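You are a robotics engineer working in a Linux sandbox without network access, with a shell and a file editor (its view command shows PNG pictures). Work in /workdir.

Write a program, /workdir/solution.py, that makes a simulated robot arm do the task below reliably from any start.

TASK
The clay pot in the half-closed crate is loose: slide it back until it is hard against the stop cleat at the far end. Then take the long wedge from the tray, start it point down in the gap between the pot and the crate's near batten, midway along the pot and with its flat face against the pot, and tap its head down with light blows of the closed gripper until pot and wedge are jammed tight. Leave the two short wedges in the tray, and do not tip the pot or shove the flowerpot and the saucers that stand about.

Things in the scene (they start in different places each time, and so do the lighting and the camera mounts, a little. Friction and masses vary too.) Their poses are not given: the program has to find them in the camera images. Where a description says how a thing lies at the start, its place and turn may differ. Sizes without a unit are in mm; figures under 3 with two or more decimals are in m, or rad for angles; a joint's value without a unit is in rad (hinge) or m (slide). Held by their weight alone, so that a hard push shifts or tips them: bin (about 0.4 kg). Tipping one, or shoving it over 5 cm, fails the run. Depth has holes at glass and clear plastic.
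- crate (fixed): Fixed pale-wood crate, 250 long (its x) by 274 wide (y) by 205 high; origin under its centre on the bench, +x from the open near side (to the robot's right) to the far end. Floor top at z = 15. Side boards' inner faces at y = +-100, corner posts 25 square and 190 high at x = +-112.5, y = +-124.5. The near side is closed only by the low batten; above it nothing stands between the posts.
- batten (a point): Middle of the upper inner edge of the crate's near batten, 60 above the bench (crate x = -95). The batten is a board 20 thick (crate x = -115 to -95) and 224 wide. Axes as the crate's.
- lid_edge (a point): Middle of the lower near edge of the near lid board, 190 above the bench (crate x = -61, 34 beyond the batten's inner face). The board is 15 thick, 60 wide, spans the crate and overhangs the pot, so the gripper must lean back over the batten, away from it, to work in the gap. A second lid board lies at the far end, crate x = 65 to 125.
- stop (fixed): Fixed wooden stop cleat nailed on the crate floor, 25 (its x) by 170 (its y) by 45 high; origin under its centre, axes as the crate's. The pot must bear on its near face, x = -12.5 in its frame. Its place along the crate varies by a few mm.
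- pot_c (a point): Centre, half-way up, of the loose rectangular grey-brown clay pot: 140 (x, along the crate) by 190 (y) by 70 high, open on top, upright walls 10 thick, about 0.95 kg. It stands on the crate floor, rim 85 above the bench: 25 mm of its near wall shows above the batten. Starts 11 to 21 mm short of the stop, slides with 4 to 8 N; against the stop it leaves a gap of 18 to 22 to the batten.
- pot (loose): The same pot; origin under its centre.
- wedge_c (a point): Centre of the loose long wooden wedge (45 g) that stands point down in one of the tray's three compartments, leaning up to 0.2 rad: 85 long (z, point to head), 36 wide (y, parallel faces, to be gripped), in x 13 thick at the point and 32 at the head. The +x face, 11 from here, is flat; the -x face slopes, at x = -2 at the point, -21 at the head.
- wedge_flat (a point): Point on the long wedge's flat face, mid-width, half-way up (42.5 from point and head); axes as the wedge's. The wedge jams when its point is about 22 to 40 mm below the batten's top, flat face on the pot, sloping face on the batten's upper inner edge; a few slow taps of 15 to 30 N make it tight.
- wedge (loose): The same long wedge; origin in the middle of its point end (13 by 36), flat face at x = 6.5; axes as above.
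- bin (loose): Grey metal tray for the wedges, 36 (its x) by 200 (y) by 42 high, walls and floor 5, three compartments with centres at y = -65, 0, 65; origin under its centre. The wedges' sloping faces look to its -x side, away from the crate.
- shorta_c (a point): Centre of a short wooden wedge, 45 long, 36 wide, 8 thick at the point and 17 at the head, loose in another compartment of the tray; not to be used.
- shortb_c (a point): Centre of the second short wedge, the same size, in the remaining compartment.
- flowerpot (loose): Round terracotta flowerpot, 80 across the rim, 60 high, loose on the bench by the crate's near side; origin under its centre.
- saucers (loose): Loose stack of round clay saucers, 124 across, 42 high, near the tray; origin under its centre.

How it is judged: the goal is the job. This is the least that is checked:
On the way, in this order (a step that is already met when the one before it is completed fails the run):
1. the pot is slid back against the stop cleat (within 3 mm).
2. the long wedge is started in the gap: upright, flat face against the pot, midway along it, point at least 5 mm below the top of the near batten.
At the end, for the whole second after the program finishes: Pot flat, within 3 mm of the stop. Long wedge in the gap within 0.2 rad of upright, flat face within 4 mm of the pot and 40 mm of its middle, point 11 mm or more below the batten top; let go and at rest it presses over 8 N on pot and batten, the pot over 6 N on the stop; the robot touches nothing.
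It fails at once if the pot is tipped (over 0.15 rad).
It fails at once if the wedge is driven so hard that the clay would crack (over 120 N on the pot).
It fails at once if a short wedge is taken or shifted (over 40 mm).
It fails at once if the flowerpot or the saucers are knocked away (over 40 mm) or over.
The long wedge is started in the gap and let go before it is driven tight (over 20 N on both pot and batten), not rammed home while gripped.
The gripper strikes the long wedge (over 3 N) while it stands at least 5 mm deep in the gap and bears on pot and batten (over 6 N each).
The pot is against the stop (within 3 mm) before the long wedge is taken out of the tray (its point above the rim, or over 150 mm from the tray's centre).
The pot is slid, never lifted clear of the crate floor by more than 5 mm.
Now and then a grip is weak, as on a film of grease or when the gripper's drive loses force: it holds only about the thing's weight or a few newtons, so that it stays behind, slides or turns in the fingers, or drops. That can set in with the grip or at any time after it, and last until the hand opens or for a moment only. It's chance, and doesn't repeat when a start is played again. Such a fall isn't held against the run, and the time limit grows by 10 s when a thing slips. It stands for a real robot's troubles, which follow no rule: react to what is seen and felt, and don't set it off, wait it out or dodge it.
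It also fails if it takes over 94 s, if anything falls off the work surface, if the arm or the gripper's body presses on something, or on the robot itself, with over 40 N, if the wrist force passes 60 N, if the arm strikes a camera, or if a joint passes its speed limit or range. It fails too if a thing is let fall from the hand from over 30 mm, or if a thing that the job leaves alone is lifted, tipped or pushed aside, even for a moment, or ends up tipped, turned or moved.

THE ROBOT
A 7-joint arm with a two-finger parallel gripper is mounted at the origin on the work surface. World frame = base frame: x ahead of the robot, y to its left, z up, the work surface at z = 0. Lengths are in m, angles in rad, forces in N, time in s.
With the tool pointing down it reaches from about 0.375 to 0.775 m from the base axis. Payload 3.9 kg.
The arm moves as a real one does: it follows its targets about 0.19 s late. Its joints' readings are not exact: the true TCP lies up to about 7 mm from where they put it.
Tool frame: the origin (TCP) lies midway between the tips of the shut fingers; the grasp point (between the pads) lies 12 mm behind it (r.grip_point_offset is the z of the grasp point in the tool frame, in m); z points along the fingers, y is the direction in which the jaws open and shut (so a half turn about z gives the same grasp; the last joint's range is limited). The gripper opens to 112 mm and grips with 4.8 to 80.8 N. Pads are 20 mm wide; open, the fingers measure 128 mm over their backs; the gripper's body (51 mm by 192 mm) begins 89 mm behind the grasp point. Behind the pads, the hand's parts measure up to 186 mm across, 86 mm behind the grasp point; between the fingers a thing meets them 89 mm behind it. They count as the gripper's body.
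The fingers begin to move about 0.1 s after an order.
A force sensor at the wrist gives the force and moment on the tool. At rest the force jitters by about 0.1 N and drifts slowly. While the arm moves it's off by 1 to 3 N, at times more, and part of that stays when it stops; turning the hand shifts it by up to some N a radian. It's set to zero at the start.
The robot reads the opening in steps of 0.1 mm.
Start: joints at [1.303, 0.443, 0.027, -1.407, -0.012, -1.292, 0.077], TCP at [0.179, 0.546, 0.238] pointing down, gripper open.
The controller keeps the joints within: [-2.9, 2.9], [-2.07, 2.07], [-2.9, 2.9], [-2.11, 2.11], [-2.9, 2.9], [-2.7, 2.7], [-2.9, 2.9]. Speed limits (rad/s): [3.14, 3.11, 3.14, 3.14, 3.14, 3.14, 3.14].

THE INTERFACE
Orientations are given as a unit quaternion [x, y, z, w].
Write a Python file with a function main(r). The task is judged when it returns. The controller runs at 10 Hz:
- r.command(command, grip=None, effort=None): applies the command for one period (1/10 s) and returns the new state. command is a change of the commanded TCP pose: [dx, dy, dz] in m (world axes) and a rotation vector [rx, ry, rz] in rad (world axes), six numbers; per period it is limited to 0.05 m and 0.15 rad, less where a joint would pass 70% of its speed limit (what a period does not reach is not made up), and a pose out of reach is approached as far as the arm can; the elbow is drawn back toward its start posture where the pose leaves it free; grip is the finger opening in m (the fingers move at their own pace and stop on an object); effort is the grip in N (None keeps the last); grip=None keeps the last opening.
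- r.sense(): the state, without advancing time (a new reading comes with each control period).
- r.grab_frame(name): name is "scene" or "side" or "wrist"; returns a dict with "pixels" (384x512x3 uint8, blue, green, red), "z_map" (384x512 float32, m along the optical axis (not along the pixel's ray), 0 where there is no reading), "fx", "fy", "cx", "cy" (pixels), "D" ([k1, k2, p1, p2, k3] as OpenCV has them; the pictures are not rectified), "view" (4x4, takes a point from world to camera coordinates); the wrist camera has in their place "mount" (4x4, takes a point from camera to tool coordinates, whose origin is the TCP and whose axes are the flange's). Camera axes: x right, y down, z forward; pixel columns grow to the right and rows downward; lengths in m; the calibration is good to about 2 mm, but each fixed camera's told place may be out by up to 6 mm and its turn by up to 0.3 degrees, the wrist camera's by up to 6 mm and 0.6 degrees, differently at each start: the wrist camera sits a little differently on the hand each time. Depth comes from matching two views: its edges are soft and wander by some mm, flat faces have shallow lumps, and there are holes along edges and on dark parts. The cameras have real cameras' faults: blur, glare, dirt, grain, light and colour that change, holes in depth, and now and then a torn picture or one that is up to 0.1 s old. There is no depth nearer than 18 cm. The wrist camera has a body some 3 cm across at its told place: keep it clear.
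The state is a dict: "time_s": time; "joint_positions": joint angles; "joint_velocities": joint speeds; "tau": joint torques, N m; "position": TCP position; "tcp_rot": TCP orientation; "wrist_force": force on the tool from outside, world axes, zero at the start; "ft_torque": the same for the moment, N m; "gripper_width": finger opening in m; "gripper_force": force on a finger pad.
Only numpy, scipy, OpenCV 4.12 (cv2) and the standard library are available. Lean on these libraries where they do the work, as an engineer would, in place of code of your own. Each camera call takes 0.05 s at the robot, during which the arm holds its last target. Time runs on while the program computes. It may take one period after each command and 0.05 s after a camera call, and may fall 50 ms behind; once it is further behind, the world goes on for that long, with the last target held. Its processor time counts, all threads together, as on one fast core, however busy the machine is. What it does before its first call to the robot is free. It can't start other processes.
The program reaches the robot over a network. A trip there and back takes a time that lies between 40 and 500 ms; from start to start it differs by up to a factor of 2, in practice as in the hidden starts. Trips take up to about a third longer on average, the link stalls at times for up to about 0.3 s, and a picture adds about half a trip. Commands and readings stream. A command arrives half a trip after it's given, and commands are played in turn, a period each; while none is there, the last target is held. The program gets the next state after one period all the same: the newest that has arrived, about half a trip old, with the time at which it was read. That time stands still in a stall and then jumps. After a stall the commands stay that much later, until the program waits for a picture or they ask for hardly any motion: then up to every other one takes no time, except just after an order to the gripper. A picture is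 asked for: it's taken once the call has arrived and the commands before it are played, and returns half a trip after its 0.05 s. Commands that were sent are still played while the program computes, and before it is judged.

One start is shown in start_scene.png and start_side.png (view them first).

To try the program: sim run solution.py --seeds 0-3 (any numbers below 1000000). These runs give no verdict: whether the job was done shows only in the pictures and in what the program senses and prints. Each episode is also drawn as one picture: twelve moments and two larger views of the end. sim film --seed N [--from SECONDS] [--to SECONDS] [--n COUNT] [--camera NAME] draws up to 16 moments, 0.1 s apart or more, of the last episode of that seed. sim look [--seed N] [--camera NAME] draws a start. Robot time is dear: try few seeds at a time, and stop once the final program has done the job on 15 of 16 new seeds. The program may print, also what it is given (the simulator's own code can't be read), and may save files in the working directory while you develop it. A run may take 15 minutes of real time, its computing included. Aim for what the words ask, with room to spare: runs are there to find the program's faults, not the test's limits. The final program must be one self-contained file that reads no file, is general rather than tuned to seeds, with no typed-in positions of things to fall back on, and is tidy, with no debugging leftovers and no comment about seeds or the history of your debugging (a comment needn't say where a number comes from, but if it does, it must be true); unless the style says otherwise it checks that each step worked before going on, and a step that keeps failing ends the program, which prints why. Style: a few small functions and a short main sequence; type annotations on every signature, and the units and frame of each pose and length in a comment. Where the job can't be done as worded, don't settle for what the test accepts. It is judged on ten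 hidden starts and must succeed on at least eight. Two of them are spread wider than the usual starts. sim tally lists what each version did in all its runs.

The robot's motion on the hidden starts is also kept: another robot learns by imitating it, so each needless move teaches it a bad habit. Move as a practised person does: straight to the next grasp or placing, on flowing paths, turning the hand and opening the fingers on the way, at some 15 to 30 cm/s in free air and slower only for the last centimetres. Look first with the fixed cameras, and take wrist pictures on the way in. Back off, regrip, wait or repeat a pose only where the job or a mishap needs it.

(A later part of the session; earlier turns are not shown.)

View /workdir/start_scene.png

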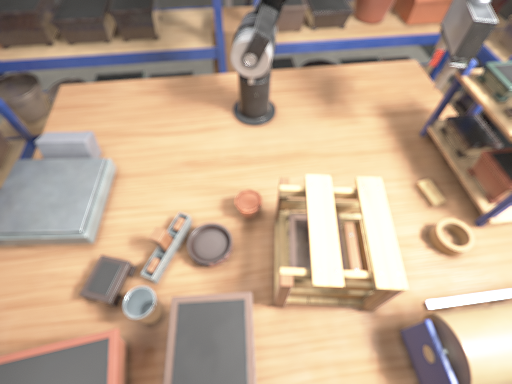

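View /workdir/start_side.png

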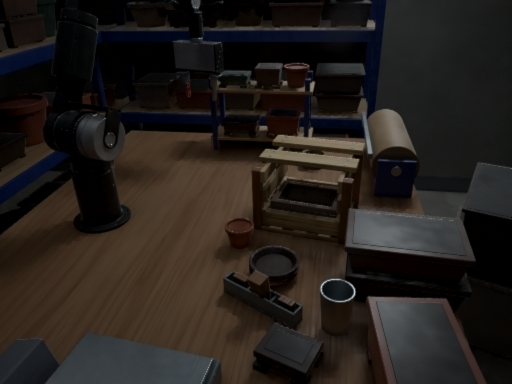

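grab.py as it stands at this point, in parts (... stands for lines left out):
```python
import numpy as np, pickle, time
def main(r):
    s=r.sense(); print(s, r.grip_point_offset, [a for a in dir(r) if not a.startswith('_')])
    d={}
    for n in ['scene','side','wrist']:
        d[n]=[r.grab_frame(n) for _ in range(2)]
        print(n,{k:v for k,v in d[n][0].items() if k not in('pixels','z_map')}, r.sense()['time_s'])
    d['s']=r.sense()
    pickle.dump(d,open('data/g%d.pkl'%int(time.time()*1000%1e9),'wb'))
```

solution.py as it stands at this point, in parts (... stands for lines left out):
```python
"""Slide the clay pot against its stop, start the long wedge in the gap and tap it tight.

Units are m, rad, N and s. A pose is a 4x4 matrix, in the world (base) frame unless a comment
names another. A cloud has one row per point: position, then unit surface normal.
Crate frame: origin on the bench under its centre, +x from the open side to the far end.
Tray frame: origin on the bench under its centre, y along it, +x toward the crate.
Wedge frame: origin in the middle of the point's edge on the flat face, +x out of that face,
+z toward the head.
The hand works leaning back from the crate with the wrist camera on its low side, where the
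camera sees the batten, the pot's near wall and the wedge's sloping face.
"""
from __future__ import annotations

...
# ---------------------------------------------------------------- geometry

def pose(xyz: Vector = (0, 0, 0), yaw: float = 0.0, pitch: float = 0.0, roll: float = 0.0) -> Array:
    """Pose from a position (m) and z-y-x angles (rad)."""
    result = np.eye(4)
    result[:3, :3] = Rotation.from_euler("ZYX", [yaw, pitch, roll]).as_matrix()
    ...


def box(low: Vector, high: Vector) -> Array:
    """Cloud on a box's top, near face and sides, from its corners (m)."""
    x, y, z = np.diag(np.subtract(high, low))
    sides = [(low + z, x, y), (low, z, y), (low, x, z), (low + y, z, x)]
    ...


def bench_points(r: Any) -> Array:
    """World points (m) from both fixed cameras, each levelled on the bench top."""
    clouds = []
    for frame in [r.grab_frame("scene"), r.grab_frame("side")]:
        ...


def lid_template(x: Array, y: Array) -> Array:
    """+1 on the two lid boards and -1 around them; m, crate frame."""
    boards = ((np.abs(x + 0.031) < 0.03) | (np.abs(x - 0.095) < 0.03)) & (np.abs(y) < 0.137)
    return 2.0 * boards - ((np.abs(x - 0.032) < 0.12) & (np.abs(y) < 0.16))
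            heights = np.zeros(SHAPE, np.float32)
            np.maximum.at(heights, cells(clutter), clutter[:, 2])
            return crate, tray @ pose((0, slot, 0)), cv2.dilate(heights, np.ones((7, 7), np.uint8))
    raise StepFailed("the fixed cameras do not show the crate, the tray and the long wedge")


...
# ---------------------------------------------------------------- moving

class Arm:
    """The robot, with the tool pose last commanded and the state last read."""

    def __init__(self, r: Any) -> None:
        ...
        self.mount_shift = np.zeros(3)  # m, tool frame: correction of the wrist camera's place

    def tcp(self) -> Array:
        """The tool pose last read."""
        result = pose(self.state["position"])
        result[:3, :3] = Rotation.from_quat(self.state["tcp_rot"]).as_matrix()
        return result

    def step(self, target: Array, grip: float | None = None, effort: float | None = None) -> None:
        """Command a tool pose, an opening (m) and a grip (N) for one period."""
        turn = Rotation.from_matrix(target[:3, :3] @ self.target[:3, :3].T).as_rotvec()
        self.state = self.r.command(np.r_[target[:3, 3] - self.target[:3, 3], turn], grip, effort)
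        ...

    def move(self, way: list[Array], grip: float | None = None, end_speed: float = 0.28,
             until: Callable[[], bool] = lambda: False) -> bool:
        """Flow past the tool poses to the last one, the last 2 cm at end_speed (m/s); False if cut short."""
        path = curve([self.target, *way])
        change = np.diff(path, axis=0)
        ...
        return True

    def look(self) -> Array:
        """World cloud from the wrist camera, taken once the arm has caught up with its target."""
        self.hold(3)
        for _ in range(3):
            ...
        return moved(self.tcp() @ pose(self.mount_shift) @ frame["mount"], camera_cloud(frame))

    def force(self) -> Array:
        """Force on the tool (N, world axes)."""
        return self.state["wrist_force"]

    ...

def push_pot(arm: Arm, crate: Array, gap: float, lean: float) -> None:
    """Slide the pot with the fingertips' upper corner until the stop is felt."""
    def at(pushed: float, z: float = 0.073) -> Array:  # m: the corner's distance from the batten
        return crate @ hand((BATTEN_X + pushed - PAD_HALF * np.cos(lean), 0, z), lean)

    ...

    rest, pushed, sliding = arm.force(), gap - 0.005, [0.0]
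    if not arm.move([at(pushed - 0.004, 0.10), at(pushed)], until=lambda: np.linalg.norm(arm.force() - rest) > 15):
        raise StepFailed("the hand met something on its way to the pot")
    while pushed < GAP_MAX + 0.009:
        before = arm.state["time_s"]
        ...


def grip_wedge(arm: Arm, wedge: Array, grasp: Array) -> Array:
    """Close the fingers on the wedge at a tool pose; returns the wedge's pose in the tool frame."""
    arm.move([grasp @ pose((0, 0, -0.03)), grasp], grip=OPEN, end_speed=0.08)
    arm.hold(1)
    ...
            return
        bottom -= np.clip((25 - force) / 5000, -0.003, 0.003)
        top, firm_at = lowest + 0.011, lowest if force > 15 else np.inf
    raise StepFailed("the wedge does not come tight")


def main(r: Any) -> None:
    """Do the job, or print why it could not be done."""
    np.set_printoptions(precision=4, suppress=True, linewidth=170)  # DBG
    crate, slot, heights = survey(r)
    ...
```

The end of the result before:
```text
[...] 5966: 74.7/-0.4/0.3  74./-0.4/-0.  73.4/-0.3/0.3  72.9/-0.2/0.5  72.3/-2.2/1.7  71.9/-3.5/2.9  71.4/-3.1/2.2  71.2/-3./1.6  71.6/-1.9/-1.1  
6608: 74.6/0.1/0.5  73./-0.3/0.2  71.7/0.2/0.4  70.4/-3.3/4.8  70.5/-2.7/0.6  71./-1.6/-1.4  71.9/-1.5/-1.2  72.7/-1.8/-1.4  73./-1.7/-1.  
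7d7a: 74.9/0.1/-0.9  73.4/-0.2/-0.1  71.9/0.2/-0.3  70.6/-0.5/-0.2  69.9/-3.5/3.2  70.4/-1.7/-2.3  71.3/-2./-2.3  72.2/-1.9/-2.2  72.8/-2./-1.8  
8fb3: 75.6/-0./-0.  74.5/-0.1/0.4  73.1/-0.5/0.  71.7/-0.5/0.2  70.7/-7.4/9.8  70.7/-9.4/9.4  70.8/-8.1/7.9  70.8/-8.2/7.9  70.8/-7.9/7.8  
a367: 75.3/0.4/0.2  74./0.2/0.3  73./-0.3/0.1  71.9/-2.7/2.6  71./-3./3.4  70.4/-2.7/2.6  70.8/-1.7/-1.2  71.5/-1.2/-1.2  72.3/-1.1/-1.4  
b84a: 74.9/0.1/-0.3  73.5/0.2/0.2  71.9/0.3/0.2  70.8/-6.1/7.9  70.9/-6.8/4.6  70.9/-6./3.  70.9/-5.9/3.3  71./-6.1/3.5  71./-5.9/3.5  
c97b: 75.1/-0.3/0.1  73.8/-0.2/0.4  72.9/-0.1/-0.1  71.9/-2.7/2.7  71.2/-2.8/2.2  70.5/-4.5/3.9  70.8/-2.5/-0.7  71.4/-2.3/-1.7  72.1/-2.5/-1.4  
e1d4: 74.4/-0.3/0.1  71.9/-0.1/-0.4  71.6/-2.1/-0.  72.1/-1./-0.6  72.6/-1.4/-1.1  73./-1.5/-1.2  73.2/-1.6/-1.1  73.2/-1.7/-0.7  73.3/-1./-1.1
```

```bash
cd /workdir; python3 - <<'E'
s=open('solution.py').read()
s=s.replace("z: float = 0.073","z: float = 0.078")
open('solution.py','w').write(s)
open('dev.py','w').write(s+'''
def main(r):
    np.set_printoptions(precision=4, suppress=True, linewidth=170)
    crate, slot, heights = survey(r); arm = Arm(r); lean=.6
    crate, gap = inspect_crate(arm, crate, lean)
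    push_pot(arm, crate, gap, lean)
    c2,gap=see_crate(arm.look(),crate); print('batten', moved(inv(crate)@c2,np.array([-.095,0,.06])))
    x0=BATTEN_X+gap-.00825
    for z in (.078,.081,.084,.087):
        arm.move([crate@hand((x0-.003,0,z),lean)]); arm.hold(5); rest=arm.force()
        for i in range(30):
            arm.step(crate@hand((x0-.003+.0005*i,0,z),lean))
            if np.linalg.norm(arm.force()-rest)>4: break
        print('probe',z,moved(inv(crate),arm.state['position'])-[x0,0,0],(arm.force()-rest)@crate[:3,:3])
''')
E
sim run dev.py --seeds 8 | grep -v survey
```

```text
seed 8: ran (18.92 s, 0.45 s of it while the program computed)
  peaks (forces smoothed over 0.04 s; joint_speed as a share of its limit): {'wrist_N': 12.78, 'joint_speed': 0.21}
  printed:
    DBG look 5.2083 0.08661995490339917 [-0.0002  0.0005 -0.0012] [-0.1643  0.5694 -0.2176 -1.6384  0.7991 -1.1553  1.075 ]
    DBG tips 52 0.00869857180359808 [-0.0078  0.0038] -0.006923143393220901
    DBG crate 1069 2268 0.002732935686112631 0.0042551486925356844 [ 0.0071  0.0004 -0.0038] [0.0033 0.0007 0.0094]
    DBG push 6.175 -0.0023 -0.0125 [-0.7001  0.2808 -0.0593]
    DBG push 6.275 -0.0003 -0.0062 [-0.4802 -0.3211  0.3807]
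    DBG push 6.3667 0.0017 -0.0036 [-0.682   0.2846  0.6034]
    DBG push 6.475 0.0037 -0.002 [ 0.2212  0.1628 -0.0326]
    DBG push 6.575 0.0057 -0.0007 [0.0386 0.2636 0.1093]
    DBG push 6.675 0.0077 0.0003 [ 0.0061 -0.1972 -0.1103]
    DBG push 6.775 0.0097 0.002 [ 1.1776  0.1527 -1.7238]
    DBG push 6.875 0.0117 0.0032 [ 3.2757  0.075  -2.415 ]
    DBG push 6.9667 0.0137 0.005 [1.8686 0.1627 1.3321]
    DBG push 7.075 0.0157 0.0075 [1.2583 0.201  1.9343]
    DBG push 7.175 0.0161 0.0097 [ 1.7272 -0.0397  1.2838]
    DBG push 7.2667 0.0165 0.0116 [1.993  0.2226 2.2025]
    DBG push 7.375 0.0169 0.0137 [ 1.9336 -0.129   2.0402]
    DBG push 7.475 0.0173 0.0153 [ 1.5086 -0.1396  0.9268]
    DBG push 7.575 0.0177 0.016 [ 1.6037 -0.0699  1.3512]
    DBG push 7.675 0.0181 0.0164 [ 1.5863 -0.1455  1.2875]
    DBG push 7.775 0.0185 0.0168 [ 1.4398 -0.0997  1.4074]
    DBG push 7.875 0.0189 0.0172 [ 1.6476 -0.0455  1.3118]
    DBG push 7.975 0.0193 0.0177 [1.737  0.0143 1.2929]
    DBG push 8.0667 0.0197 0.0181 [1.7028 0.0876 1.5075]
    DBG push 8.175 0.0201 0.0182 [ 3.3786 -0.5753  0.772 ]
    DBG push 8.275 0.0205 0.0183 [ 4.5623 -1.0398  0.3294]
    DBG push 8.3667 0.0209 0.0184 [ 5.9972 -1.6008 -0.0855]
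    DBG push 8.475 0.0213 0.0185 [ 6.976  -1.8995 -0.5506]
    DBG push 8.575 0.0217 0.0185 [ 8.1845 -2.4347 -1.0328]
    DBG look 9.3417 0.017718681304144012 [0.0006 0.0002 0.0004] [-0.2859  0.5989  0.1177 -1.7417  0.7065 -0.8946  1.1648]
    DBG crate 1060 4288 0.019399886244953063 -0.013790866982183372 [ 0.0002 -0.0018  0.0049] [-0.0059 -0.0055  0.0016]
    batten [-0.0951 -0.0016  0.0644]
    probe 0.078 [-0.001  -0.0003  0.0782] [-4.7785  0.8109  0.7849]
    probe 0.081 [-0.0011  0.0004  0.0813] [-4.1156  0.8565  0.4188]
    probe 0.084 [-0.0008 -0.0011  0.0843] [-7.5359  2.9333  1.3653]
    probe 0.087 [-0.0008 -0.0009  0.0873] [-4.8728  3.1029  1.6662]
seed 8 drawn, picture: /workdir/pics/film_20_8.png
1 run
```

```bash
cd /workdir; cat > solution.py <<'E'
"""Slide the clay pot against its stop, start the long wedge in the gap and tap it tight.

Units are m, rad, N and s. A pose is a 4x4 matrix, in the world (base) frame unless a comment
names another. A cloud has one row per point: its position, then its unit surface normal.
Crate frame: origin on the bench under its centre, +x from the open side to the far end.
Slot frame: origin on the bench under the long wedge's compartment, y along the tray, +x toward the crate.
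Wedge frame: origin on the flat face in the middle of the point, +x out of that face, +z toward the head.

The hand leans back from the crate with the wrist camera on its low side, from where it sees
the batten, the pot's near wall and the wedge's sloping face.
"""
from __future__ import annotations

from dataclasses import dataclass
from itertools import product
from typing import Any, Callable, Iterable, Sequence

import cv2
import numpy as np
from numpy.linalg import inv, norm
from scipy.interpolate import BSpline
from scipy.spatial import cKDTree
from scipy.spatial.transform import Rotation

Array = np.ndarray
Vector = Sequence[float] | Array

# The robot.
PERIOD = 0.1  # s
SPEED, ACCELERATION = 0.28, 0.5  # m/s and m/s^2, in free air
DOWN = np.diag([-1.0, 1.0, -1.0, 1.0])  # tool pointing down, with the camera toward -x
SHOULDER, WRIST = np.array([0, 0, 0.277]), np.array([0, 0, -0.351])  # m: world frame; tool frame
SPAN_MIN, SPAN_MAX = 0.430, 0.845  # m from shoulder to wrist
PAD_HALF = 0.010  # m, half the pads' width along tool x
OPEN = 0.066  # m, a finger opening that clears the wedge
HAND_OUTLINE = np.array([  # m, tool frame: the body's edges, the open fingertips and the camera
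    *product((-0.026, 0.026), np.linspace(-0.096, 0.096, 13), (-0.100, -0.130)),
    *product((-PAD_HALF, PAD_HALF), (-0.036, 0.036), (0.0,)), (0.085, -0.012, -0.175)])

# The things.
BATTEN_X, BATTEN_Z = -0.095, 0.060  # m, crate frame: the batten's upper inner edge
PUSH_Z = 0.079  # m, crate frame: TCP height at which the fingertips pass over the batten and meet the pot
GAP_MIN, GAP_MAX = 0.018, 0.022  # m from batten to pot when the pot is at the stop
LENGTH, WIDTH, POINT, HEAD = 0.085, 0.036, 0.013, 0.032  # m, the long wedge
TAPER = (HEAD - POINT) / LENGTH
GRIP_AT = (-0.012, 0.0, 0.065)  # m, wedge frame: where the TCP holds it
TRAY_RIM = 0.042  # m above the bench

# Seeing.
CELL, CORNER, SHAPE = 0.004, np.array([0.1, -0.7]), (210, 330)  # m, m (world xy), cells: the bench raster
MATCH_SCALE = np.repeat([1, 0.012], 3)  # in matching clouds, a unit difference of normals counts as 0.012 m


class StepFailed(Exception):
    """A step did not work and could not be put right."""


@dataclass
class Site:
    """What is known of the bench; it is refined as the wrist camera sees more."""
    crate: Array  # world pose
    slot: Array  # world pose
    heights: Array  # m, bench raster of everything that stood there at the start
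    clutter: Array  # m, the same without crate and tray
    lean: float = 0.0  # rad, of the hand back from the crate
    gap: float = 0.0  # m from batten to pot


# ------------------------------------------------------------------ geometry

def pose(xyz: Vector = (0, 0, 0), yaw: float = 0.0, pitch: float = 0.0, roll: float = 0.0) -> Array:
    """Pose from a position (m) and z-y-x angles (rad)."""
    result = np.eye(4)
    result[:3, :3] = Rotation.from_euler("ZYX", [yaw, pitch, roll]).as_matrix()
    result[:3, 3] = xyz
    return result


def hand(xyz: Vector, lean: float) -> Array:
    """Tool pose in some frame, with the TCP at xyz (m) and the hand leaning (rad) toward its -x."""
    return pose(xyz, pitch=-lean) @ DOWN


def raised(world_pose: Array, rise: float) -> Array:
    """A world pose moved straight up (m)."""
    return pose((0, 0, rise)) @ world_pose


def heading(world_pose: Array) -> float:
    """Direction (rad about world z) of a pose's x axis."""
    return float(np.arctan2(world_pose[1, 0], world_pose[0, 0]))


def moved(transform: Array, rows: Array) -> Array:
    """A point (m), rows of points or a cloud, carried into another frame."""
    result = (rows.reshape(-1, 3) @ transform[:3, :3].T).reshape(rows.shape)
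    result[..., :3] += transform[:3, 3]
    return result


def within(rows: Array, frame: Array, low: Vector, high: Vector) -> Array:
    """The points, or the part of a cloud, inside a box whose corners (m) are given in a frame."""
    local = moved(inv(frame), rows[:, :3])
    return rows[((local > low) & (local < high)).all(axis=1)]


def to_row(tool: Array) -> Array:
    """A tool pose as x, y, z (m) and yaw, pitch, roll (rad); yaw is unwrapped to suit the last joint."""
    yaw, pitch, roll = Rotation.from_matrix((tool @ DOWN)[:3, :3]).as_euler("ZYX")
    bearing = np.arctan2(tool[1, 3], tool[0, 3])
    return np.array([*tool[:3, 3], bearing + (yaw - bearing) % (2 * np.pi), pitch, roll])


def from_row(row: Vector) -> Array:
    """The reverse of to_row()."""
    return pose(row[:3], *row[3:]) @ DOWN


def curve(tools: list[Array]) -> Array:
    """Rows along a smooth path from the first tool pose to the last that rounds those between."""
    degree = min(2, len(tools) - 1)
    knots = np.r_[[0] * degree, np.linspace(0, 1, len(tools) - degree + 1), [1] * degree]
    return BSpline(knots, np.array([to_row(tool) for tool in tools]), degree)(np.linspace(0, 1, 100))


# ------------------------------------------------------------------ shape models

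def face(corner: Vector, side_a: Vector, side_b: Vector, step: float = 0.0015) -> Array:
    """Cloud on a parallelogram (m) whose outward normal is side_a x side_b."""
    a, b = (np.linspace(0, 1, int(norm(side) / step) + 2)[:, None] * side for side in (side_a, side_b))
    points = (a[:, None] + b[None] + corner).reshape(-1, 3)
    normal = np.cross(side_a, side_b)
    return np.c_[points, np.tile(normal / norm(normal), (len(points), 1))]


def box(low: Vector, high: Vector) -> Array:
    """Cloud on a box's top, near face and sides, from its corners (m)."""
    x, y, z = np.diag(np.subtract(high, low))
    return np.vstack([face(*side, 0.003) for side in [(low + z, x, y), (low, z, y), (low, x, z), (low + y, z, x)]])


def wedge_surface() -> Array:
    """Cloud on the long wedge, in its frame (m)."""
    across, along, thick = np.diag([WIDTH, LENGTH, HEAD])[:, [2, 0, 1]]
    edge = -across / 2
    flanks = np.vstack([face(edge - thick, thick, along), face(-edge - thick, along, thick)])
    return np.vstack([face(edge - (POINT, 0, 0), along + (POINT - HEAD, 0, 0), across), face(edge, across, along),
                      face(edge + along - thick, thick, across), face(edge, (-POINT, 0, 0), across),
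                      flanks[flanks[:, 0] > -POINT - TAPER * flanks[:, 2]]])


WEDGE_MODEL = cKDTree(MATCH_SCALE * wedge_surface())
WEDGE_AXIS = pose((-POINT / 2, 0, 0), pitch=-np.arctan(TAPER) / 2)  # wedge frame: z midway between the faces
CRATE_MODEL = cKDTree(MATCH_SCALE * np.vstack([  # m, crate frame: batten, lid board, posts, sides, bench
    box((-0.115, -0.112, 0.015), (BATTEN_X, 0.112, BATTEN_Z)),
    box((-0.061, -0.137, 0.190), (-0.001, 0.137, 0.205)),
    *[box((-0.125, y, 0), (-0.100, y + 0.025, 0.190)) for y in (-0.137, 0.112)],
    *[box((-0.115, y, 0.015), (0.050, y + 0.012, 0.190)) for y in (-0.112, 0.100)],
    face((-0.250, -0.150, 0), (0.120, 0, 0), (0, 0.300, 0), 0.004)]))


def register(model: cKDTree, cloud: Array, guess: Array, reach: float) -> tuple[Array, int]:
    """Point-to-plane fit of a model guessed to within reach (m): its world pose and the points on it."""
    cloud = within(cloud, guess, model.mins[:3] - reach, model.maxes[:3] + reach)
    cloud = cloud[::len(cloud) // 2000 + 1]
    for radius in np.geomspace(reach, 0.004, 8):
        local = moved(inv(guess), cloud)
        distance, index = model.query(MATCH_SCALE * local, distance_upper_bound=radius)
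        near = np.isfinite(distance)
        points, match = local[near, :3], model.data[index[near]] / MATCH_SCALE
        error = np.sum((points - match[:, :3]) * match[:, 3:], axis=1)
        rows = np.c_[match[:, 3:], np.cross(points, match[:, 3:])]
        weighted = rows.T / (1 + (3 * error / radius) ** 2)
        step = np.linalg.solve(weighted @ rows + np.diag(np.repeat([1, 1e-3], 3)), weighted @ error)
        guess = guess @ pose(step[:3], *step[:2:-1])
    return guess, int(np.sum(np.abs(error) < 0.001))


# ------------------------------------------------------------------ seeing

def camera_cloud(frame: dict[str, Any]) -> Array:
    """Cloud in the camera's frame (m), without the false points that trail from edges."""
    depth = np.where(frame["z_map"] > 0, frame["z_map"], cv2.medianBlur(frame["z_map"], 3))
    intrinsics = np.array([[frame["fx"], 0, frame["cx"]], [0, frame["fy"], frame["cy"]], [0, 0, 1]])
    pixels = np.dstack(np.indices(depth.shape, np.float32)[::-1]).reshape(-1, 1, 2)
    rays = cv2.undistortPoints(pixels, intrinsics, frame["D"]).reshape(*depth.shape, 2)
    points = np.dstack([rays * depth[..., None], depth])
    normals = np.cross(cv2.Sobel(points, -1, 0, 1, ksize=5), cv2.Sobel(points, -1, 1, 0, ksize=5))
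    normals /= norm(normals, axis=2, keepdims=True) + 1e-12
    facing = -np.sum(normals * points, axis=2) > 0.17 * norm(points, axis=2)
    whole = cv2.erode((depth > 0).astype(np.uint8), np.ones((5, 5), np.uint8)) > 0
    return np.dstack([points, normals])[facing & whole].astype(float)


def bench_points(r: Any) -> Array:
    """World points (m) from both fixed cameras, each levelled on the bench top."""
    clouds = []
    for frame in [r.grab_frame("scene"), r.grab_frame("side")]:
        points = moved(inv(frame["view"]), camera_cloud(frame)[:, :3])
        points = within(points, np.eye(4), (*CORNER, -0.03), (*(CORNER + CELL * np.array(SHAPE)), 0.25))
        rows, plane = np.c_[points[:, :2], np.ones(len(points))], np.zeros(3)
        for tolerance in (0.02, 0.008, 0.004):
            flat = np.abs(points[:, 2] - rows @ plane) < tolerance
            plane = np.linalg.lstsq(rows[flat][::5], points[flat, 2][::5], rcond=None)[0]
        points[:, 2] -= rows @ plane
        clouds.append(points)
    return np.vstack(clouds)


def cells(points: Array) -> tuple[Array, ...]:
    """Bench raster indices of world points (m)."""
    return tuple(np.clip((points[:, :2] - CORNER) // CELL, 0, np.subtract(SHAPE, 1)).astype(int).T)


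def layer(points: Array, low: float, high: float) -> Array:
    """Bench raster that is 1 where there are world points between two heights (m)."""
    image = np.zeros(SHAPE, np.float32)
    image[cells(points[(points[:, 2] > low) & (points[:, 2] < high)])] = 1
    return cv2.morphologyEx(image, cv2.MORPH_CLOSE, np.ones((3, 3), np.uint8))


def height_map(points: Array) -> Array:
    """Bench raster of the greatest height (m), widened by the fixed cameras' error."""
    points, image = points[points[:, 2] > 0.012], np.zeros(SHAPE, np.float32)
    np.maximum.at(image, cells(points), points[:, 2])
    return cv2.dilate(image, np.ones((7, 7), np.uint8))


def best_match(image: Array, template: Callable[[Array, Array], Array], yaws: Array) -> tuple[Array, float]:
    """World pose at which template(x, y), in m, best fits a bench raster; and its score per inner cell."""
    grid = np.dstack(np.mgrid[-52:53, -52:53]) * CELL
    found = []
    for yaw in yaws:
        kernel = template(*np.moveaxis(grid @ pose(yaw=yaw)[:2, :2], -1, 0)).astype(np.float32)
        scores = cv2.filter2D(image, -1, kernel, borderType=cv2.BORDER_CONSTANT) / np.sum(kernel > 0)
        _, score, _, cell = cv2.minMaxLoc(scores)
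        found.append((pose([*(CORNER + np.add(cell[::-1], 0.5) * CELL), 0], yaw), score))
    return max(found, key=lambda item: item[1])


def lid_template(x: Array, y: Array) -> Array:
    """+1 on the two lid boards and -1 around them; m, crate frame."""
    boards = ((np.abs(x + 0.031) < 0.03) | (np.abs(x - 0.095) < 0.03)) & (np.abs(y) < 0.137)
    return 2.0 * boards - ((np.abs(x - 0.032) < 0.12) & (np.abs(y) < 0.16))


def tray_template(x: Array, y: Array) -> Array:
    """+1 on the tray and -1 around it; m from its centre."""
    return 2.0 * ((np.abs(x) < 0.018) & (np.abs(y) < 0.1)) - ((np.abs(x) < 0.036) & (np.abs(y) < 0.118))


def survey(r: Any) -> Site:
    """Find the crate, the long wedge's compartment and the clutter with the fixed cameras."""
    for _ in range(3):
        points = bench_points(r)
        crate, crate_score = best_match(layer(points, 0.198, 0.212), lid_template, np.arange(0.6, 2.6, 0.05))
        relief = layer(points, 0.030, 0.100) - layer(points, -0.020, 0.012)
        tray, tray_score = best_match(relief, tray_template, np.arange(0, np.pi, 0.08))
        if tray[:3, 0] @ (crate - tray)[:3, 3] < 0:
            tray = tray @ pose(yaw=np.pi)
        slots = [tray @ pose((0, y, 0)) for y in (-0.065, 0.0, 0.065)]
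        heads = [len(within(points, slot, (-0.030, -0.025, 0.075), (0.020, 0.025, 0.099))) for slot in slots]
        if crate_score > 0.6 and tray_score > 1.0 and max(heads) > 20:
            apart = ((np.abs(moved(inv(crate), points)[:, :2]) > (0.140, 0.155)).any(axis=1)
                     & (np.abs(moved(inv(tray), points)[:, :2]) > (0.045, 0.115)).any(axis=1))
            return Site(crate, slots[np.argmax(heads)], height_map(points), height_map(points[apart]))
    raise StepFailed("the fixed cameras do not show the crate, the tray and the long wedge")


def mount_error(cloud: Array) -> Array:
    """Shift (m, tool frame) that puts the shut fingertips, seen in a tool-frame cloud, where they really are."""
    tips = within(cloud[cloud[:, 3] > 0.9], np.eye(4), (0, -0.022, -0.030), (2 * PAD_HALF, 0.022, 0.010))
    if len(tips) < 15:
        return np.zeros(3)
    seen = np.median(tips[:, 0]), np.percentile(tips[:, 1], [3, 97]).mean(), np.percentile(tips[:, 2], 97)
    return np.clip(np.subtract((PAD_HALF, 0, -0.005), seen), -0.006, 0.006)  # the last 5 mm give no clean depth


def see_crate(cloud: Array, site: Site) -> bool:
    """Refine the crate's pose and the gap from a world cloud; False if it does not show them."""
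    crate, support = register(CRATE_MODEL, cloud, site.crate, 0.020)
    wall = moved(inv(crate), within(cloud, crate, (-0.100, -0.085, 0.062), (-0.065, 0.085, 0.081)))
    wall = wall[(wall[:, 3] < -0.9) & (np.abs(wall[:, 1]) > 0.035)]  # either side of the wedge's place
    if support < 250 or len(wall) < 100:
        return False
    site.crate, site.gap = crate, float(np.polyfit(wall[:, 1], wall[:, 0], 1)[1] - BATTEN_X)
    return True


def see_wedge(cloud: Array, guess: Array) -> Array | None:
    """The wedge's world pose from a world cloud cropped to its sloping face and head, if it is there."""
    if len(cloud) < 200:
        return None
    for reach in (0.035, 0.010):
        middle = np.percentile(moved(inv(guess), cloud)[:, 1], [3, 97]).mean()
        guess, support = register(WEDGE_MODEL, cloud, guess @ pose((0, middle, 0)), reach)
    return guess if support > 200 else None


def newcomer(rows: Array, site: Site) -> Array:
    """The largest low patch of some world points, or of a cloud, that was not there at the start."""
    rows = rows[(rows[:, 2] > site.heights[cells(rows)] + 0.010) & (rows[:, 2] < 0.12)]
    if len(rows) == 0:
        return rows
    density = cv2.GaussianBlur(layer(rows, 0, 1), (0, 0), 5)
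    return rows[norm(rows[:, :2] - rows[np.argmax(density[cells(rows)]), :2], axis=1) < 0.07]


def see_fallen(cloud: Array, site: Site) -> Array:
    """World pose of the wedge lying on any of its four long faces, from a world cloud."""
    cloud = newcomer(cloud, site)
    if len(cloud) < 200:
        raise StepFailed("the wrist camera does not show the fallen wedge")
    _, _, axes = np.linalg.svd(cloud[:, :2] - cloud[:, :2].mean(axis=0), full_matrices=False)
    frame = pose((0, 0, 0), np.arctan2(axes[0, 1], axes[0, 0]))
    middle = np.percentile(moved(inv(frame), cloud[:, :3]), [2, 98], axis=0)
    frame = frame @ pose((*middle.mean(axis=0)[:2], middle[1, 2] - WIDTH / 2))
    guesses = [frame @ pose(yaw=end, pitch=np.pi / 2) @ pose((0, 0, -LENGTH / 2), side) @ inv(WEDGE_AXIS)
               for end, side in product((0, np.pi), np.arange(4) * np.pi / 2)]
    return max((register(WEDGE_MODEL, cloud[::3], guess, 0.015) for guess in guesses), key=lambda fit: fit[1])[0]


# ------------------------------------------------------------------ moving

class Arm:
    """The robot, with the tool pose last commanded and the state last read."""

    def __init__(self, r: Any) -> None:
        self.r = r
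        self.state = r.sense()
        self.target = self.tcp()
        self.mount_shift = np.zeros(3)  # m, tool frame: correction of the wrist camera's place
        self.held_width = 0.0  # m, opening at which the fingers last stopped

    def tcp(self) -> Array:
        """The tool pose last read."""
        result = pose(self.state["position"])
        result[:3, :3] = Rotation.from_quat(self.state["tcp_rot"]).as_matrix()
        return result

    def force(self) -> Array:
        """Force on the tool (N, world axes)."""
        return self.state["wrist_force"]

    def empty(self) -> bool:
        """Whether the fingers have closed on nothing, or lost what they held."""
        return self.state["gripper_width"] < max(self.held_width - 0.006, POINT)

    def step(self, target: Array, grip: float | None = None, effort: float | None = None) -> None:
        """Command a tool pose, an opening (m) and a grip (N) for one period."""
        turn = Rotation.from_matrix(target[:3, :3] @ self.target[:3, :3].T).as_rotvec()
        self.state = self.r.command(np.r_[(target - self.target)[:3, 3], turn], grip, effort)
        self.target = target

    def hold(self, periods: int, grip: float | None = None) -> None:
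        """Stay put for some periods, with an opening (m) if given."""
        for _ in range(periods):
            self.step(self.target, grip)

    def move(self, way: list[Array], grip: float | None = None, end_speed: float = SPEED,
             until: Callable[[], bool] = lambda: False) -> bool:
        """Flow past the tool poses to the last one, the last 2 cm at end_speed (m/s); False if cut short."""
        path = curve([self.target, *way])
        change = np.diff(path, axis=0)
        lengths = np.maximum(norm(change[:, :3], axis=1), 0.25 * norm(change[:, 3:], axis=1)) + 1e-9
        done = np.cumsum(lengths) - lengths / 2
        left = lengths.sum() - done
        run_up = np.minimum.reduce([done, left, end_speed ** 2 / (2 * ACCELERATION) + np.maximum(left - 0.02, 0)])
        times = np.r_[0, np.cumsum(lengths / np.minimum(np.sqrt(2 * ACCELERATION * run_up), SPEED))]
        for time in np.linspace(0, times[-1], int(times[-1] / PERIOD) + 2)[1:]:
            self.step(from_row([np.interp(time, times, column) for column in path.T]), grip)
            if until():
                return False
        return True

    def look(self, grip: float | None = None) -> Array:
        """World cloud from the wrist camera, taken once the arm has caught up with its target."""
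        self.hold(3, grip)
        for _ in range(3):
            frame = self.r.grab_frame("wrist")
            self.state = self.r.sense()
            if np.abs(self.state["joint_velocities"]).max() < 0.15:
                break
        if np.abs(self.tcp() - self.target)[:3, 3].max() > 0.004:  # motion that was not reached is lost
            self.target = self.tcp()
        return moved(self.tcp() @ pose(self.mount_shift) @ frame["mount"], camera_cloud(frame))


def headroom(heights: Array, tools: Iterable[Array], outline: Array = HAND_OUTLINE) -> float:
    """Least height (m) of a tool-frame outline above a height map, over some tool poses."""
    points = np.vstack([moved(tool, outline) for tool in tools])
    return float(np.min(points[:, 2] - heights[cells(points)]))


def spare_reach(tools: Iterable[Array]) -> float:
    """How far (m) the worst of some tool poses lies inside the arm's reach."""
    spans = [norm(moved(tool, WRIST) - SHOULDER) for tool in tools]
    return min(min(spans) - SPAN_MIN, SPAN_MAX - max(spans))


def arch(heights: Array, start: Array, way: list[Array], held: Array | None = None) -> list[Array]:
    """A way of tool poses, all but the last raised until the hand and a wedge (held: tool frame) pass clear."""
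    outline = HAND_OUTLINE if held is None else np.vstack([HAND_OUTLINE, moved(held, WEDGE_MODEL.data[::200, :3])])
    ways = ([raised(tool, rise) for tool in way[:-1]] + way[-1:] for rise in np.arange(0, 0.13, 0.03))
    return max(ways, key=lambda w: min(0.025, headroom(heights, map(from_row, curve([start, *w])[12:90:3]), outline)))


def crate_view(site: Site, lean: float) -> Array:
    """Tool pose from which the wrist camera sees the crate's open side."""
    return site.crate @ hand((-0.140, 0, 0.140), lean)


def tray_view(site: Site, lean: float) -> Array:
    """Tool pose, on the way in to the wedge, from which the wrist camera sees it."""
    return site.slot @ hand((-0.045, 0, 0.125), lean)


def choose_lean(site: Site) -> float:
    """Lean (rad) that keeps the gripper's body out of the crate as far as clutter and reach allow."""
    def room(lean: float) -> float:  # m
        tools = [site.crate @ hand((-0.112, 0, 0.075), lean), site.crate @ hand((-0.085, 0, 0.075), lean),
                 crate_view(site, lean), tray_view(site, lean), site.slot @ hand((-0.01, 0, 0.07), lean + 0.1)]
        return min(0.006, headroom(site.clutter, tools), spare_reach(tools))

    return max([0.60, 0.56, 0.66, 0.52, 0.72, 0.48, 0.44, 0.40, 0.36], key=room)


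# ------------------------------------------------------------------ the pot

def push_pot(arm: Arm, site: Site) -> float:
    """Slide the pot with the fingertips' upper corner until it stops; returns the gap (m) felt there."""
    tcp_x = BATTEN_X - PAD_HALF * np.cos(site.lean)  # m, crate frame: corner over the batten's inner edge

    def at(gap: float, z: float = PUSH_Z) -> Array:  # m, crate frame
        return site.crate @ hand((tcp_x + gap, 0, z), site.lean)

    rest, pushed, limit = arm.force(), site.gap - 0.005, 8.0
    if not arm.move([at(pushed - 0.004, 0.105), at(pushed)], until=lambda: norm(arm.force() - rest) > 15):
        raise StepFailed("the hand met something on its way to the pot")
    while pushed < GAP_MAX + 0.009:
        before = arm.state["time_s"]
        arm.step(at(pushed))
        force = (rest - arm.force()) @ site.crate[:3, 0]
        reached = moved(inv(site.crate), arm.state["position"])[0] - tcp_x
        if reached < GAP_MIN - 0.003:  # still sliding, so the stop must feel firmer than this
            limit = max(limit, min(force + 4, 14))
        if force > limit:
            break
        if arm.state["time_s"] > before:  # no pushing on blind while the link stalls
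            pushed += PERIOD * (0.020 if pushed < GAP_MIN - 0.003 else 0.004)
    arm.step(at(reached - 0.004))
    return reached if force > limit else np.inf


def seat_pot(arm: Arm, site: Site) -> None:
    """Go to the crate, shutting the fingers on the way, and slide the pot back against the stop."""
    way = [site.crate @ hand((-0.18, 0, 0.31), site.lean), crate_view(site, site.lean)]
    for _ in range(3):
        arm.move(way, grip=0.0)
        cloud = arm.look()
        error = mount_error(moved(inv(arm.tcp()), cloud))
        arm.mount_shift += error
        if see_crate(moved(pose(arm.tcp()[:3, :3] @ error), cloud), site):
            felt = push_pot(arm, site)
            if GAP_MIN - 0.003 < felt < GAP_MAX + 0.004:
                print(f"pot at the stop, gap {1000 * felt:.1f} mm")
                return
        way = way[-1:]
    raise StepFailed("the pot could not be slid back against the stop")


# ------------------------------------------------------------------ the wedge

def visit_tray(arm: Arm, site: Site, leave_by: list[Array]) -> Array:
    """Go past some tool poses to the tray, opening the fingers; returns the long wedge's world pose."""
    view = tray_view(site, site.lean)
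    arm.move(arch(site.clutter, arm.target, [*leave_by, raised(view, 0.04), view]), grip=OPEN)
    for _ in range(3):
        above_rim = within(arm.look(), site.slot, (-0.050, -0.045, 0.057), (0.040, 0.045, 0.115))
        wedge = see_wedge(above_rim, site.slot @ pose((0.007, 0, 0.005), pitch=-0.1))
        if wedge is not None:
            x, y, _ = moved(wedge @ WEDGE_AXIS, np.array([0, 0, TRAY_RIM - 0.005]))
            site.slot = pose((x, y, 0), heading(wedge))
            return wedge
    raise StepFailed("the long wedge is neither in its compartment nor anywhere it can be seen")


def grip_wedge(arm: Arm, wedge: Array, grasp: Array) -> Array:
    """Close the fingers on the wedge at a tool pose; returns the wedge's pose in the tool frame."""
    arm.move([grasp @ pose((0, 0, -0.03)), grasp], grip=OPEN, end_speed=0.08)
    arm.hold(1)
    for _ in range(12):
        arm.step(grasp, grip=0.0, effort=20.0)
        if arm.state["gripper_force"] > 4:
            break
    arm.held_width = min(arm.state["gripper_width"], WIDTH)
    return inv(arm.tcp()) @ wedge


def carry_to_crate(arm: Arm, site: Site, held: Array) -> bool:
    """Draw the wedge (held: tool frame) out lengthwise and bring it over the batten; False if it is lost."""
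    drawn = [arm.target @ held @ pose((0, 0, z)) @ inv(held) for z in (0.02, 0.11)]
    arriving = [site.crate @ pose(point) @ inv(held) for point in [(-0.19, 0, 0.125), (-0.10, 0, 0.095)]]
    return arm.move([drawn[0], *arch(site.clutter, drawn[0], [drawn[1], *arriving], held)], until=arm.empty)


def seat(site: Site) -> Array:
    """World pose in which the wedge just fills the gap."""
    return site.crate @ pose((BATTEN_X + site.gap, 0, BATTEN_Z - (site.gap - POINT) / TAPER))


def see_in_hand(arm: Arm, site: Site, held: Array) -> Array:
    """The wedge's pose in the tool frame as seen over the batten, in case it has slid or turned."""
    for _ in range(2):
        cloud = arm.look()
        between_fingers = within(cloud, arm.tcp(), (-0.05, -0.016, -0.05), (0.08, 0.016, 0.10))
        over_pot = within(between_fingers, site.crate, (-0.2, -0.1, 0.091), (-0.065, 0.1, 0.22))
        wedge = see_wedge(over_pot, arm.tcp() @ held)
        if see_crate(cloud, site) and wedge is not None:
            return inv(arm.tcp()) @ wedge
    return held


def lower_into_gap(arm: Arm, site: Site, held: Array) -> None:
    """Lower the wedge (held: tool frame) along the pot's wall and let go just short of its seat."""
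    wall, rest = BATTEN_X + site.gap, arm.force()
    way = [site.crate @ pose((wall - 0.006, 0, 0.088)), site.crate @ pose((wall - 0.0015, 0, 0.068)),
           seat(site) @ pose((-0.001, 0, 0.006))]
    if not arm.move([wedge @ inv(held) for wedge in way], end_speed=0.04, until=lambda: (arm.force() - rest)[2] > 6):
        arm.step(arm.tcp())
    arm.hold(2)
    arm.hold(3, grip=OPEN)


def see_in_gap(arm: Arm, site: Site) -> Array | None:
    """Lift the hand clear and shut it; returns the world pose of the wedge if it is in the gap."""
    arm.move([seat(site) @ hand((-0.014, 0, LENGTH + 0.042), site.lean)])
    for _ in range(2):
        cloud = arm.look(grip=0.0)
        see_crate(cloud, site)
        over_batten = within(cloud, site.crate, (-0.14, -0.028, 0.066), (BATTEN_X + site.gap - 0.004, 0.028, 0.14))
        wedge = see_wedge(over_batten, seat(site))
        if wedge is not None:
            return wedge
    return None


def sits_right(site: Site, wedge: Array | None) -> bool:
    """Whether the wedge (world pose) stands upright and deep in the gap, its flat face on the pot."""
    if wedge is None:
        return False
    local = inv(site.crate) @ wedge
    flat_x = moved(local, np.array([0, 0, LENGTH / 2]))[0]
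    return local[2, 2] > np.cos(0.15) and abs(flat_x - BATTEN_X - site.gap) < 0.004 and local[2, 3] < BATTEN_Z - 0.011


def start_wedge(arm: Arm, site: Site) -> Array:
    """Take the long wedge from the tray and start it in the gap; returns its world pose there."""
    wedge = visit_tray(arm, site, [site.crate @ hand(xyz, site.lean) for xyz in [(-0.115, 0, 0.10), (-0.19, 0, 0.17)]])
    for _ in range(4):
        held, wedge = grip_wedge(arm, wedge, wedge @ hand(GRIP_AT, site.lean)), None
        if carry_to_crate(arm, site, held):
            held = see_in_hand(arm, site, held)
            if not arm.empty():
                lower_into_gap(arm, site, held)
            wedge = see_in_gap(arm, site)
            if sits_right(site, wedge):
                print(f"wedge started, point {1000 * (BATTEN_Z - (inv(site.crate) @ wedge)[2, 3]):.1f} mm deep")
                return wedge
            arm.hold(4, grip=OPEN)
        print("the wedge slipped or sits badly; taking it again")
        if wedge is None:
            wedge = recover_wedge(arm, site)
    raise StepFailed("the wedge could not be started in the gap")


def blow(arm: Arm, touching: Array, top: float, bottom: float) -> tuple[float, float]:
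    """One stroke between heights (m) over a tool pose; returns its peak force (N) and the height reached."""
    rest, forces, heights = arm.force()[2], [], []
    for period, share in enumerate([0.35, 0.7, 0.9, 1, 1, 0.5] + [0] * 12):
        arm.step(raised(touching, top + share * (bottom - top)))
        rest = min(rest, arm.force()[2]) if period < 4 else rest
        if period >= 4:  # readings come late: the first ones still show the stroke before
            forces.append(arm.force()[2] - rest)
            heights.append((arm.tcp() - touching)[2, 3])
        if period >= 7 and min(heights) + 0.0005 < heights[-1] and min(heights) < heights[0] - 0.001:
            break
    return max(forces), min(heights)


def tap_tight(arm: Arm, site: Site, wedge: Array) -> None:
    """Tap the head with the shut fingertips' lower corner until a firm blow no longer moves it."""
    head = pose(moved(wedge, np.array([-0.014, 0, LENGTH])), heading(site.crate))
    touching = head @ hand((0, 0, 0), site.lean) @ pose((-PAD_HALF, 0, 0))
    top, bottom, firm_at = 0.010, -0.004, np.inf  # m over the head as it was seen
    arm.move([raised(touching, top)])
    for _ in range(12):
        force, lowest = blow(arm, touching, top, bottom)
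        print(f"tap of {force:.0f} N, head at {1000 * lowest:.1f} mm")
        if force > 21 and firm_at - lowest < 0.0004:
            return
        top, firm_at = lowest + 0.011, lowest if force > 15 else firm_at
        bottom -= np.clip((25 - force) / 5000, -0.003, 0.003 if firm_at == np.inf else 0.0015)
    raise StepFailed("the wedge does not come tight")


# ------------------------------------------------------------------ after a slip

def workable(site: Site, tool: Array) -> bool:
    """Whether the hand can take a tool pose near the bench, clear of things and of its wrist's limits."""
    bearing = np.arctan2(tool[1, 3], tool[0, 3])
    outward = tool[:2, 2] @ (np.cos(bearing), np.sin(bearing))
    return (abs(to_row(tool)[3] - bearing - np.pi) < 2.3 and outward < 0.4 and spare_reach([tool]) > 0.005
            and headroom(site.heights, [tool]) > -0.002)


def plan_rescue(arm: Arm, site: Site, wedge: Array) -> tuple[Array, Array]:
    """Tool pose to grip the fallen wedge, and the world pose to give it: in the tray, or else turned round."""
    axis = wedge @ WEDGE_AXIS
    standing = site.slot @ pose((0, 0, TRAY_RIM - 0.018)) @ inv(WEDGE_AXIS)
    middle = pose(moved(axis, np.array([0, 0, LENGTH / 2])))
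    turned = [raised(middle @ pose(yaw=yaw) @ inv(middle) @ wedge, 0.004) for yaw in (2.0, -2.0, 1.4, -1.4, 2.8, -2.8)]
    for lean, goal in [*product((0.85, 0.7, 1.05), [standing]), *product([np.pi / 2], turned)]:
        grasps = [axis @ pose((0, 0, 0.058), side) @ hand((0, 0, 0), lean) @ pose(yaw=flip)
                  for side, flip in product(np.arange(4) * np.pi / 2, (0, np.pi))]
        grasps = [g for g in grasps if g[2, 2] < -0.5 and workable(site, g) and workable(site, goal @ inv(wedge) @ g)]
        if grasps:
            return min(grasps, key=lambda g: norm(to_row(g)[3:] - to_row(arm.target)[3:])), goal
    raise StepFailed("the fallen wedge lies where the hand cannot take it")


def shift_fallen(arm: Arm, site: Site, spot: Array) -> None:
    """Pick the wedge up from near a world point (m), put it down as plan_rescue() says and lift the hand."""
    view = pose((*spot[:2], 0.17), heading(arm.target @ DOWN)) @ DOWN
    arm.move(arch(site.heights, arm.target, [raised(view, 0.03), view]), grip=OPEN)
    grasp, _ = plan_rescue(arm, site, see_fallen(arm.look(), site))
    view = grasp @ pose((0, 0, -0.09))  # from here the head shows which face is the flat one
    arm.move([raised(view, 0.05), view])
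    wedge = see_fallen(arm.look(), site)
    grasp, goal = plan_rescue(arm, site, wedge)
    arm.move([grasp @ pose((0, 0, -0.09))])
    held = grip_wedge(arm, wedge, grasp)
    put, rest = goal @ inv(held), arm.force()
    way = arch(site.heights, grasp, [raised(grasp, 0.14), raised(put, 0.12), raised(put, 0.04)], held)
    if arm.move([*way, put], end_speed=0.04, until=lambda: arm.empty() or norm(arm.force() - rest) > 12):
        arm.hold(2)
    arm.hold(4, grip=OPEN)
    arm.move([arm.target @ pose((0, 0, -0.05)), raised(arm.target @ pose((0, 0, -0.05)), 0.10)])


def recover_wedge(arm: Arm, site: Site) -> Array:
    """Stand the wedge back in the tray if it has fallen elsewhere; returns its world pose in the tray."""
    in_crate = len(within(arm.target[None, :3, 3], site.crate, (-0.17, -0.15, 0), (0, 0.15, 0.3))) > 0
    clear = site.crate @ hand((-0.22, 0, 0.22), site.lean) if in_crate else arm.target
    arm.move([raised(clear, max(0.0, 0.16 - clear[2, 3]))], grip=OPEN)
    for _ in range(3):
        arm.hold(2)
        patch = newcomer(bench_points(arm.r), site)
        if len(patch) < 40 or len(within(patch, site.slot, (-0.04, -0.03, 0.07), (0.04, 0.03, 0.12))) > len(patch) / 2:
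            break
        shift_fallen(arm, site, np.median(patch, axis=0))
    return visit_tray(arm, site, [])


def main(r: Any) -> None:
    """Do the job, or print why it could not be done."""
    try:
        site = survey(r)
        site.lean = choose_lean(site)
        arm = Arm(r)
        seat_pot(arm, site)
        wedge = start_wedge(arm, site)
        tap_tight(arm, site, wedge)
        if not sits_right(site, see_in_gap(arm, site)):
            raise StepFailed("after the taps the wedge does not stand upright in the gap")
        print(f"done: pot and wedge are jammed, gap {1000 * site.gap:.1f} mm")
    except StepFailed as reason:
        print(f"stopped: {reason}")
E
cat > dbg.py <<'E'

np.set_printoptions(precision=4,suppress=True,linewidth=170)
_reg=register
def register(model,cloud,guess,reach):
    T,n=_reg(model,cloud,guess,reach); D=inv(guess)@T
    if reach!=.015: print('  reg',reach,len(cloud),n,D[:3,3],Rotation.from_matrix(D[:3,:3]).as_rotvec())
    else: print('  hyp',len(cloud),n,T[:3,3],T[:3,0],T[:3,2])
    return T,n
_cl=choose_lean
def choose_lean(site):
    l=_cl(site); print('lean',l,site.crate[:2,3],round(heading(site.crate),2),site.slot[:2,3],round(heading(site.slot),2)); return l
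_me=mount_error
def mount_error(c):
    e=_me(c); print('  mount',e); return e
_pr=plan_rescue
def plan_rescue(arm,site,w):
    g,goal=_pr(arm,site,w); print('plan',to_row(g),goal[:3,3],to_row(goal@inv(w)@g),arm.state['joint_positions']); return g,goal
E
cat solution.py dbg.py rec.py > dev.py; sim run dev.py --seeds 8,2,14
```

```text
seed 8: ran (27.12 s, 0.89 s of it while the program computed)
  peaks (forces smoothed over 0.04 s; joint_speed as a share of its limit): {'wrist_N': 25.24, 'joint_speed': 0.21}
  printed:
    lean 0.6 [0.582 0.138] 1.3 [ 0.554 -0.246] 1.28
      mount [0.0013 0.0027 0.0027]
      reg 0.02 121963 702 [ 0.0075  0.0006 -0.0042] [0.003  0.0003 0.0107]
    pot at the stop, gap 18.1 mm
      reg 0.035 2320 908 [ 0.0102 -0.0009 -0.0002] [ 0.0036 -0.0101  0.0351]
      reg 0.01 2320 909 [-0.     -0.0019 -0.    ] [-0.0002  0.0001 -0.0001]
      reg 0.035 4621 1357 [-0.0019  0.     -0.0051] [ 0.0119  0.024  -0.0005]
      reg 0.01 4621 1358 [ 0. -0.  0.] [ 0.0003 -0.     -0.0001]
      reg 0.02 111744 817 [-0.0002  0.0112  0.0014] [-0.0011 -0.0007 -0.005 ]
      reg 0.02 105989 821 [ 0.0003 -0.0008  0.0023] [-0.0041  0.0023  0.0035]
      reg 0.035 3717 1553 [-0.0005  0.0013  0.    ] [0.0317 0.0109 0.0121]
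      reg 0.01 3717 1554 [-0.     -0.0012  0.    ] [0.0002 0.     0.0002]
    wedge started, point 27.1 mm deep
    tap of 2 N, head at -2.8 mm
    tap of 2 N, head at -4.7 mm
    tap of 15 N, head at -6.7 mm
    tap of 22 N, head at -7.3 mm
    tap of 23 N, head at -7.6 mm
      reg 0.02 109845 825 [-0.0004 -0.0003  0.0002] [ 0.0004 -0.0029 -0.0012]
      reg 0.035 3231 1345 [-0.0008 -0.0003 -0.0019] [ 0.0157  0.0159 -0.0119]
      reg 0.01 3231 1346 [ 0.    -0.001  0.   ] [ 0.0001 -0.      0.    ]
    done: pot and wedge are jammed, gap 20.5 mm
    data/r579944c2.pkl
seed 2: ran (27.91 s, 0.79 s of it while the program computed)
  peaks (forces smoothed over 0.04 s; joint_speed as a share of its limit): {'wrist_N': 24.46, 'joint_speed': 0.22}
  printed:
    lean 0.4 [0.674 0.074] 1.85 [ 0.422 -0.286] 1.36
      mount [ 0.0045 -0.0011 -0.0019]
      reg 0.02 81363 834 [ 0.0035  0.0011 -0.0004] [-0.0021  0.0028 -0.0109]
    pot at the stop, gap 21.2 mm
      reg 0.035 2266 898 [ 0.0059 -0.0023  0.0019] [ 0.0014 -0.0143 -0.0144]
      reg 0.01 2266 898 [ 0.     -0.0022  0.    ] [ 0.0002 -0.0003  0.0001]
      reg 0.035 4018 1135 [-0.001  -0.      0.0007] [ 0.0025 -0.0015  0.0026]
      reg 0.01 4018 1134 [ 0.  0. -0.] [ 0.0002 -0.      0.    ]
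      reg 0.02 95595 811 [ 0.0003 -0.001   0.0021] [-0.0026  0.0016 -0.0013]
      reg 0.02 102485 830 [0.0004 0.0002 0.0012] [ 0.0008 -0.0029  0.0011]
      reg 0.035 2775 1052 [ 0.0001 -0.0017 -0.0011] [-0.0011  0.0015 -0.0129]
      reg 0.01 2775 1053 [ 0.     -0.0013  0.    ] [ 0.0002 -0.0001 -0.0001]
    wedge started, point 33.9 mm deep
    tap of 9 N, head at -1.4 mm
    tap of 13 N, head at -1.7 mm
    tap of 20 N, head at -2.3 mm
    tap of 25 N, head at -2.7 mm
      reg 0.02 106688 786 [-0.0018  0.0006 -0.0004] [ 0.0005  0.002  -0.0001]
      reg 0.035 2686 1023 [ 0.0007 -0.0015 -0.0017] [-0.0044 -0.0056  0.005 ]
      reg 0.01 2686 1023 [-0.     -0.0011 -0.    ] [ 0.      0.0001 -0.    ]
    done: pot and wedge are jammed, gap 20.4 mm
    data/re1d4cf42.pkl
seed 14: ran (26.56 s, 0.86 s of it while the program computed)
  peaks (forces smoothed over 0.04 s; joint_speed as a share of its limit): {'wrist_N': 23.05, 'joint_speed': 0.26}
  printed:
    lean 0.36 [0.674 0.074] 1.75 [ 0.53  -0.218] 1.12
      mount [ 0.0025 -0.0011  0.002 ]
      reg 0.02 90886 960 [ 0.0061 -0.002  -0.0022] [-0.0098  0.0041  0.0211]
    pot at the stop, gap 21.1 mm
      reg 0.035 2299 899 [ 0.0104 -0.0028  0.0002] [-0.0166 -0.0045  0.0318]
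      reg 0.01 2299 900 [ 0.    -0.002  0.   ] [ 0.     -0.0001 -0.    ]
      reg 0.035 2919 1357 [-0.0004  0.      0.0012] [ 0.0427 -0.013   0.0278]
      reg 0.01 2919 1356 [-0.  0.  0.] [0. 0. 0.]
      reg 0.02 97270 882 [ 0.0005 -0.0016  0.0025] [-0.004   0.002  -0.0025]
      reg 0.02 102519 810 [-0.0007 -0.0003  0.0031] [-0.0016 -0.0005  0.0039]
      reg 0.035 2810 1044 [-0.0009 -0.0012 -0.0014] [-0.007   0.017   0.0395]
      reg 0.01 2810 1045 [-0.     -0.0013 -0.    ] [-0.0001  0.0002  0.001 ]
    wedge started, point 35.2 mm deep
    tap of 9 N, head at -1.8 mm
    tap of 13 N, head at -2.3 mm
    tap of 19 N, head at -2.8 mm
    tap of 24 N, head at -3.2 mm
      reg 0.02 106459 828 [-0.      0.0009 -0.0022] [ 0.0024 -0.001  -0.0011]
      reg 0.035 2623 971 [-0.0006 -0.001  -0.0025] [-0.0008  0.0101  0.018 ]
      reg 0.01 2623 971 [ 0.     -0.0013 -0.    ] [ 0.0004 -0.0001  0.0002]
    done: pot and wedge are jammed, gap 20.6 mm
    data/r4ea0fcaa.pkl
seed 2 drawn, picture: /workdir/pics/film_23_2.png
seed 8 drawn, picture: /workdir/pics/film_23_8.png
seed 14 drawn, picture: /workdir/pics/film_23_14.png
3 run
```

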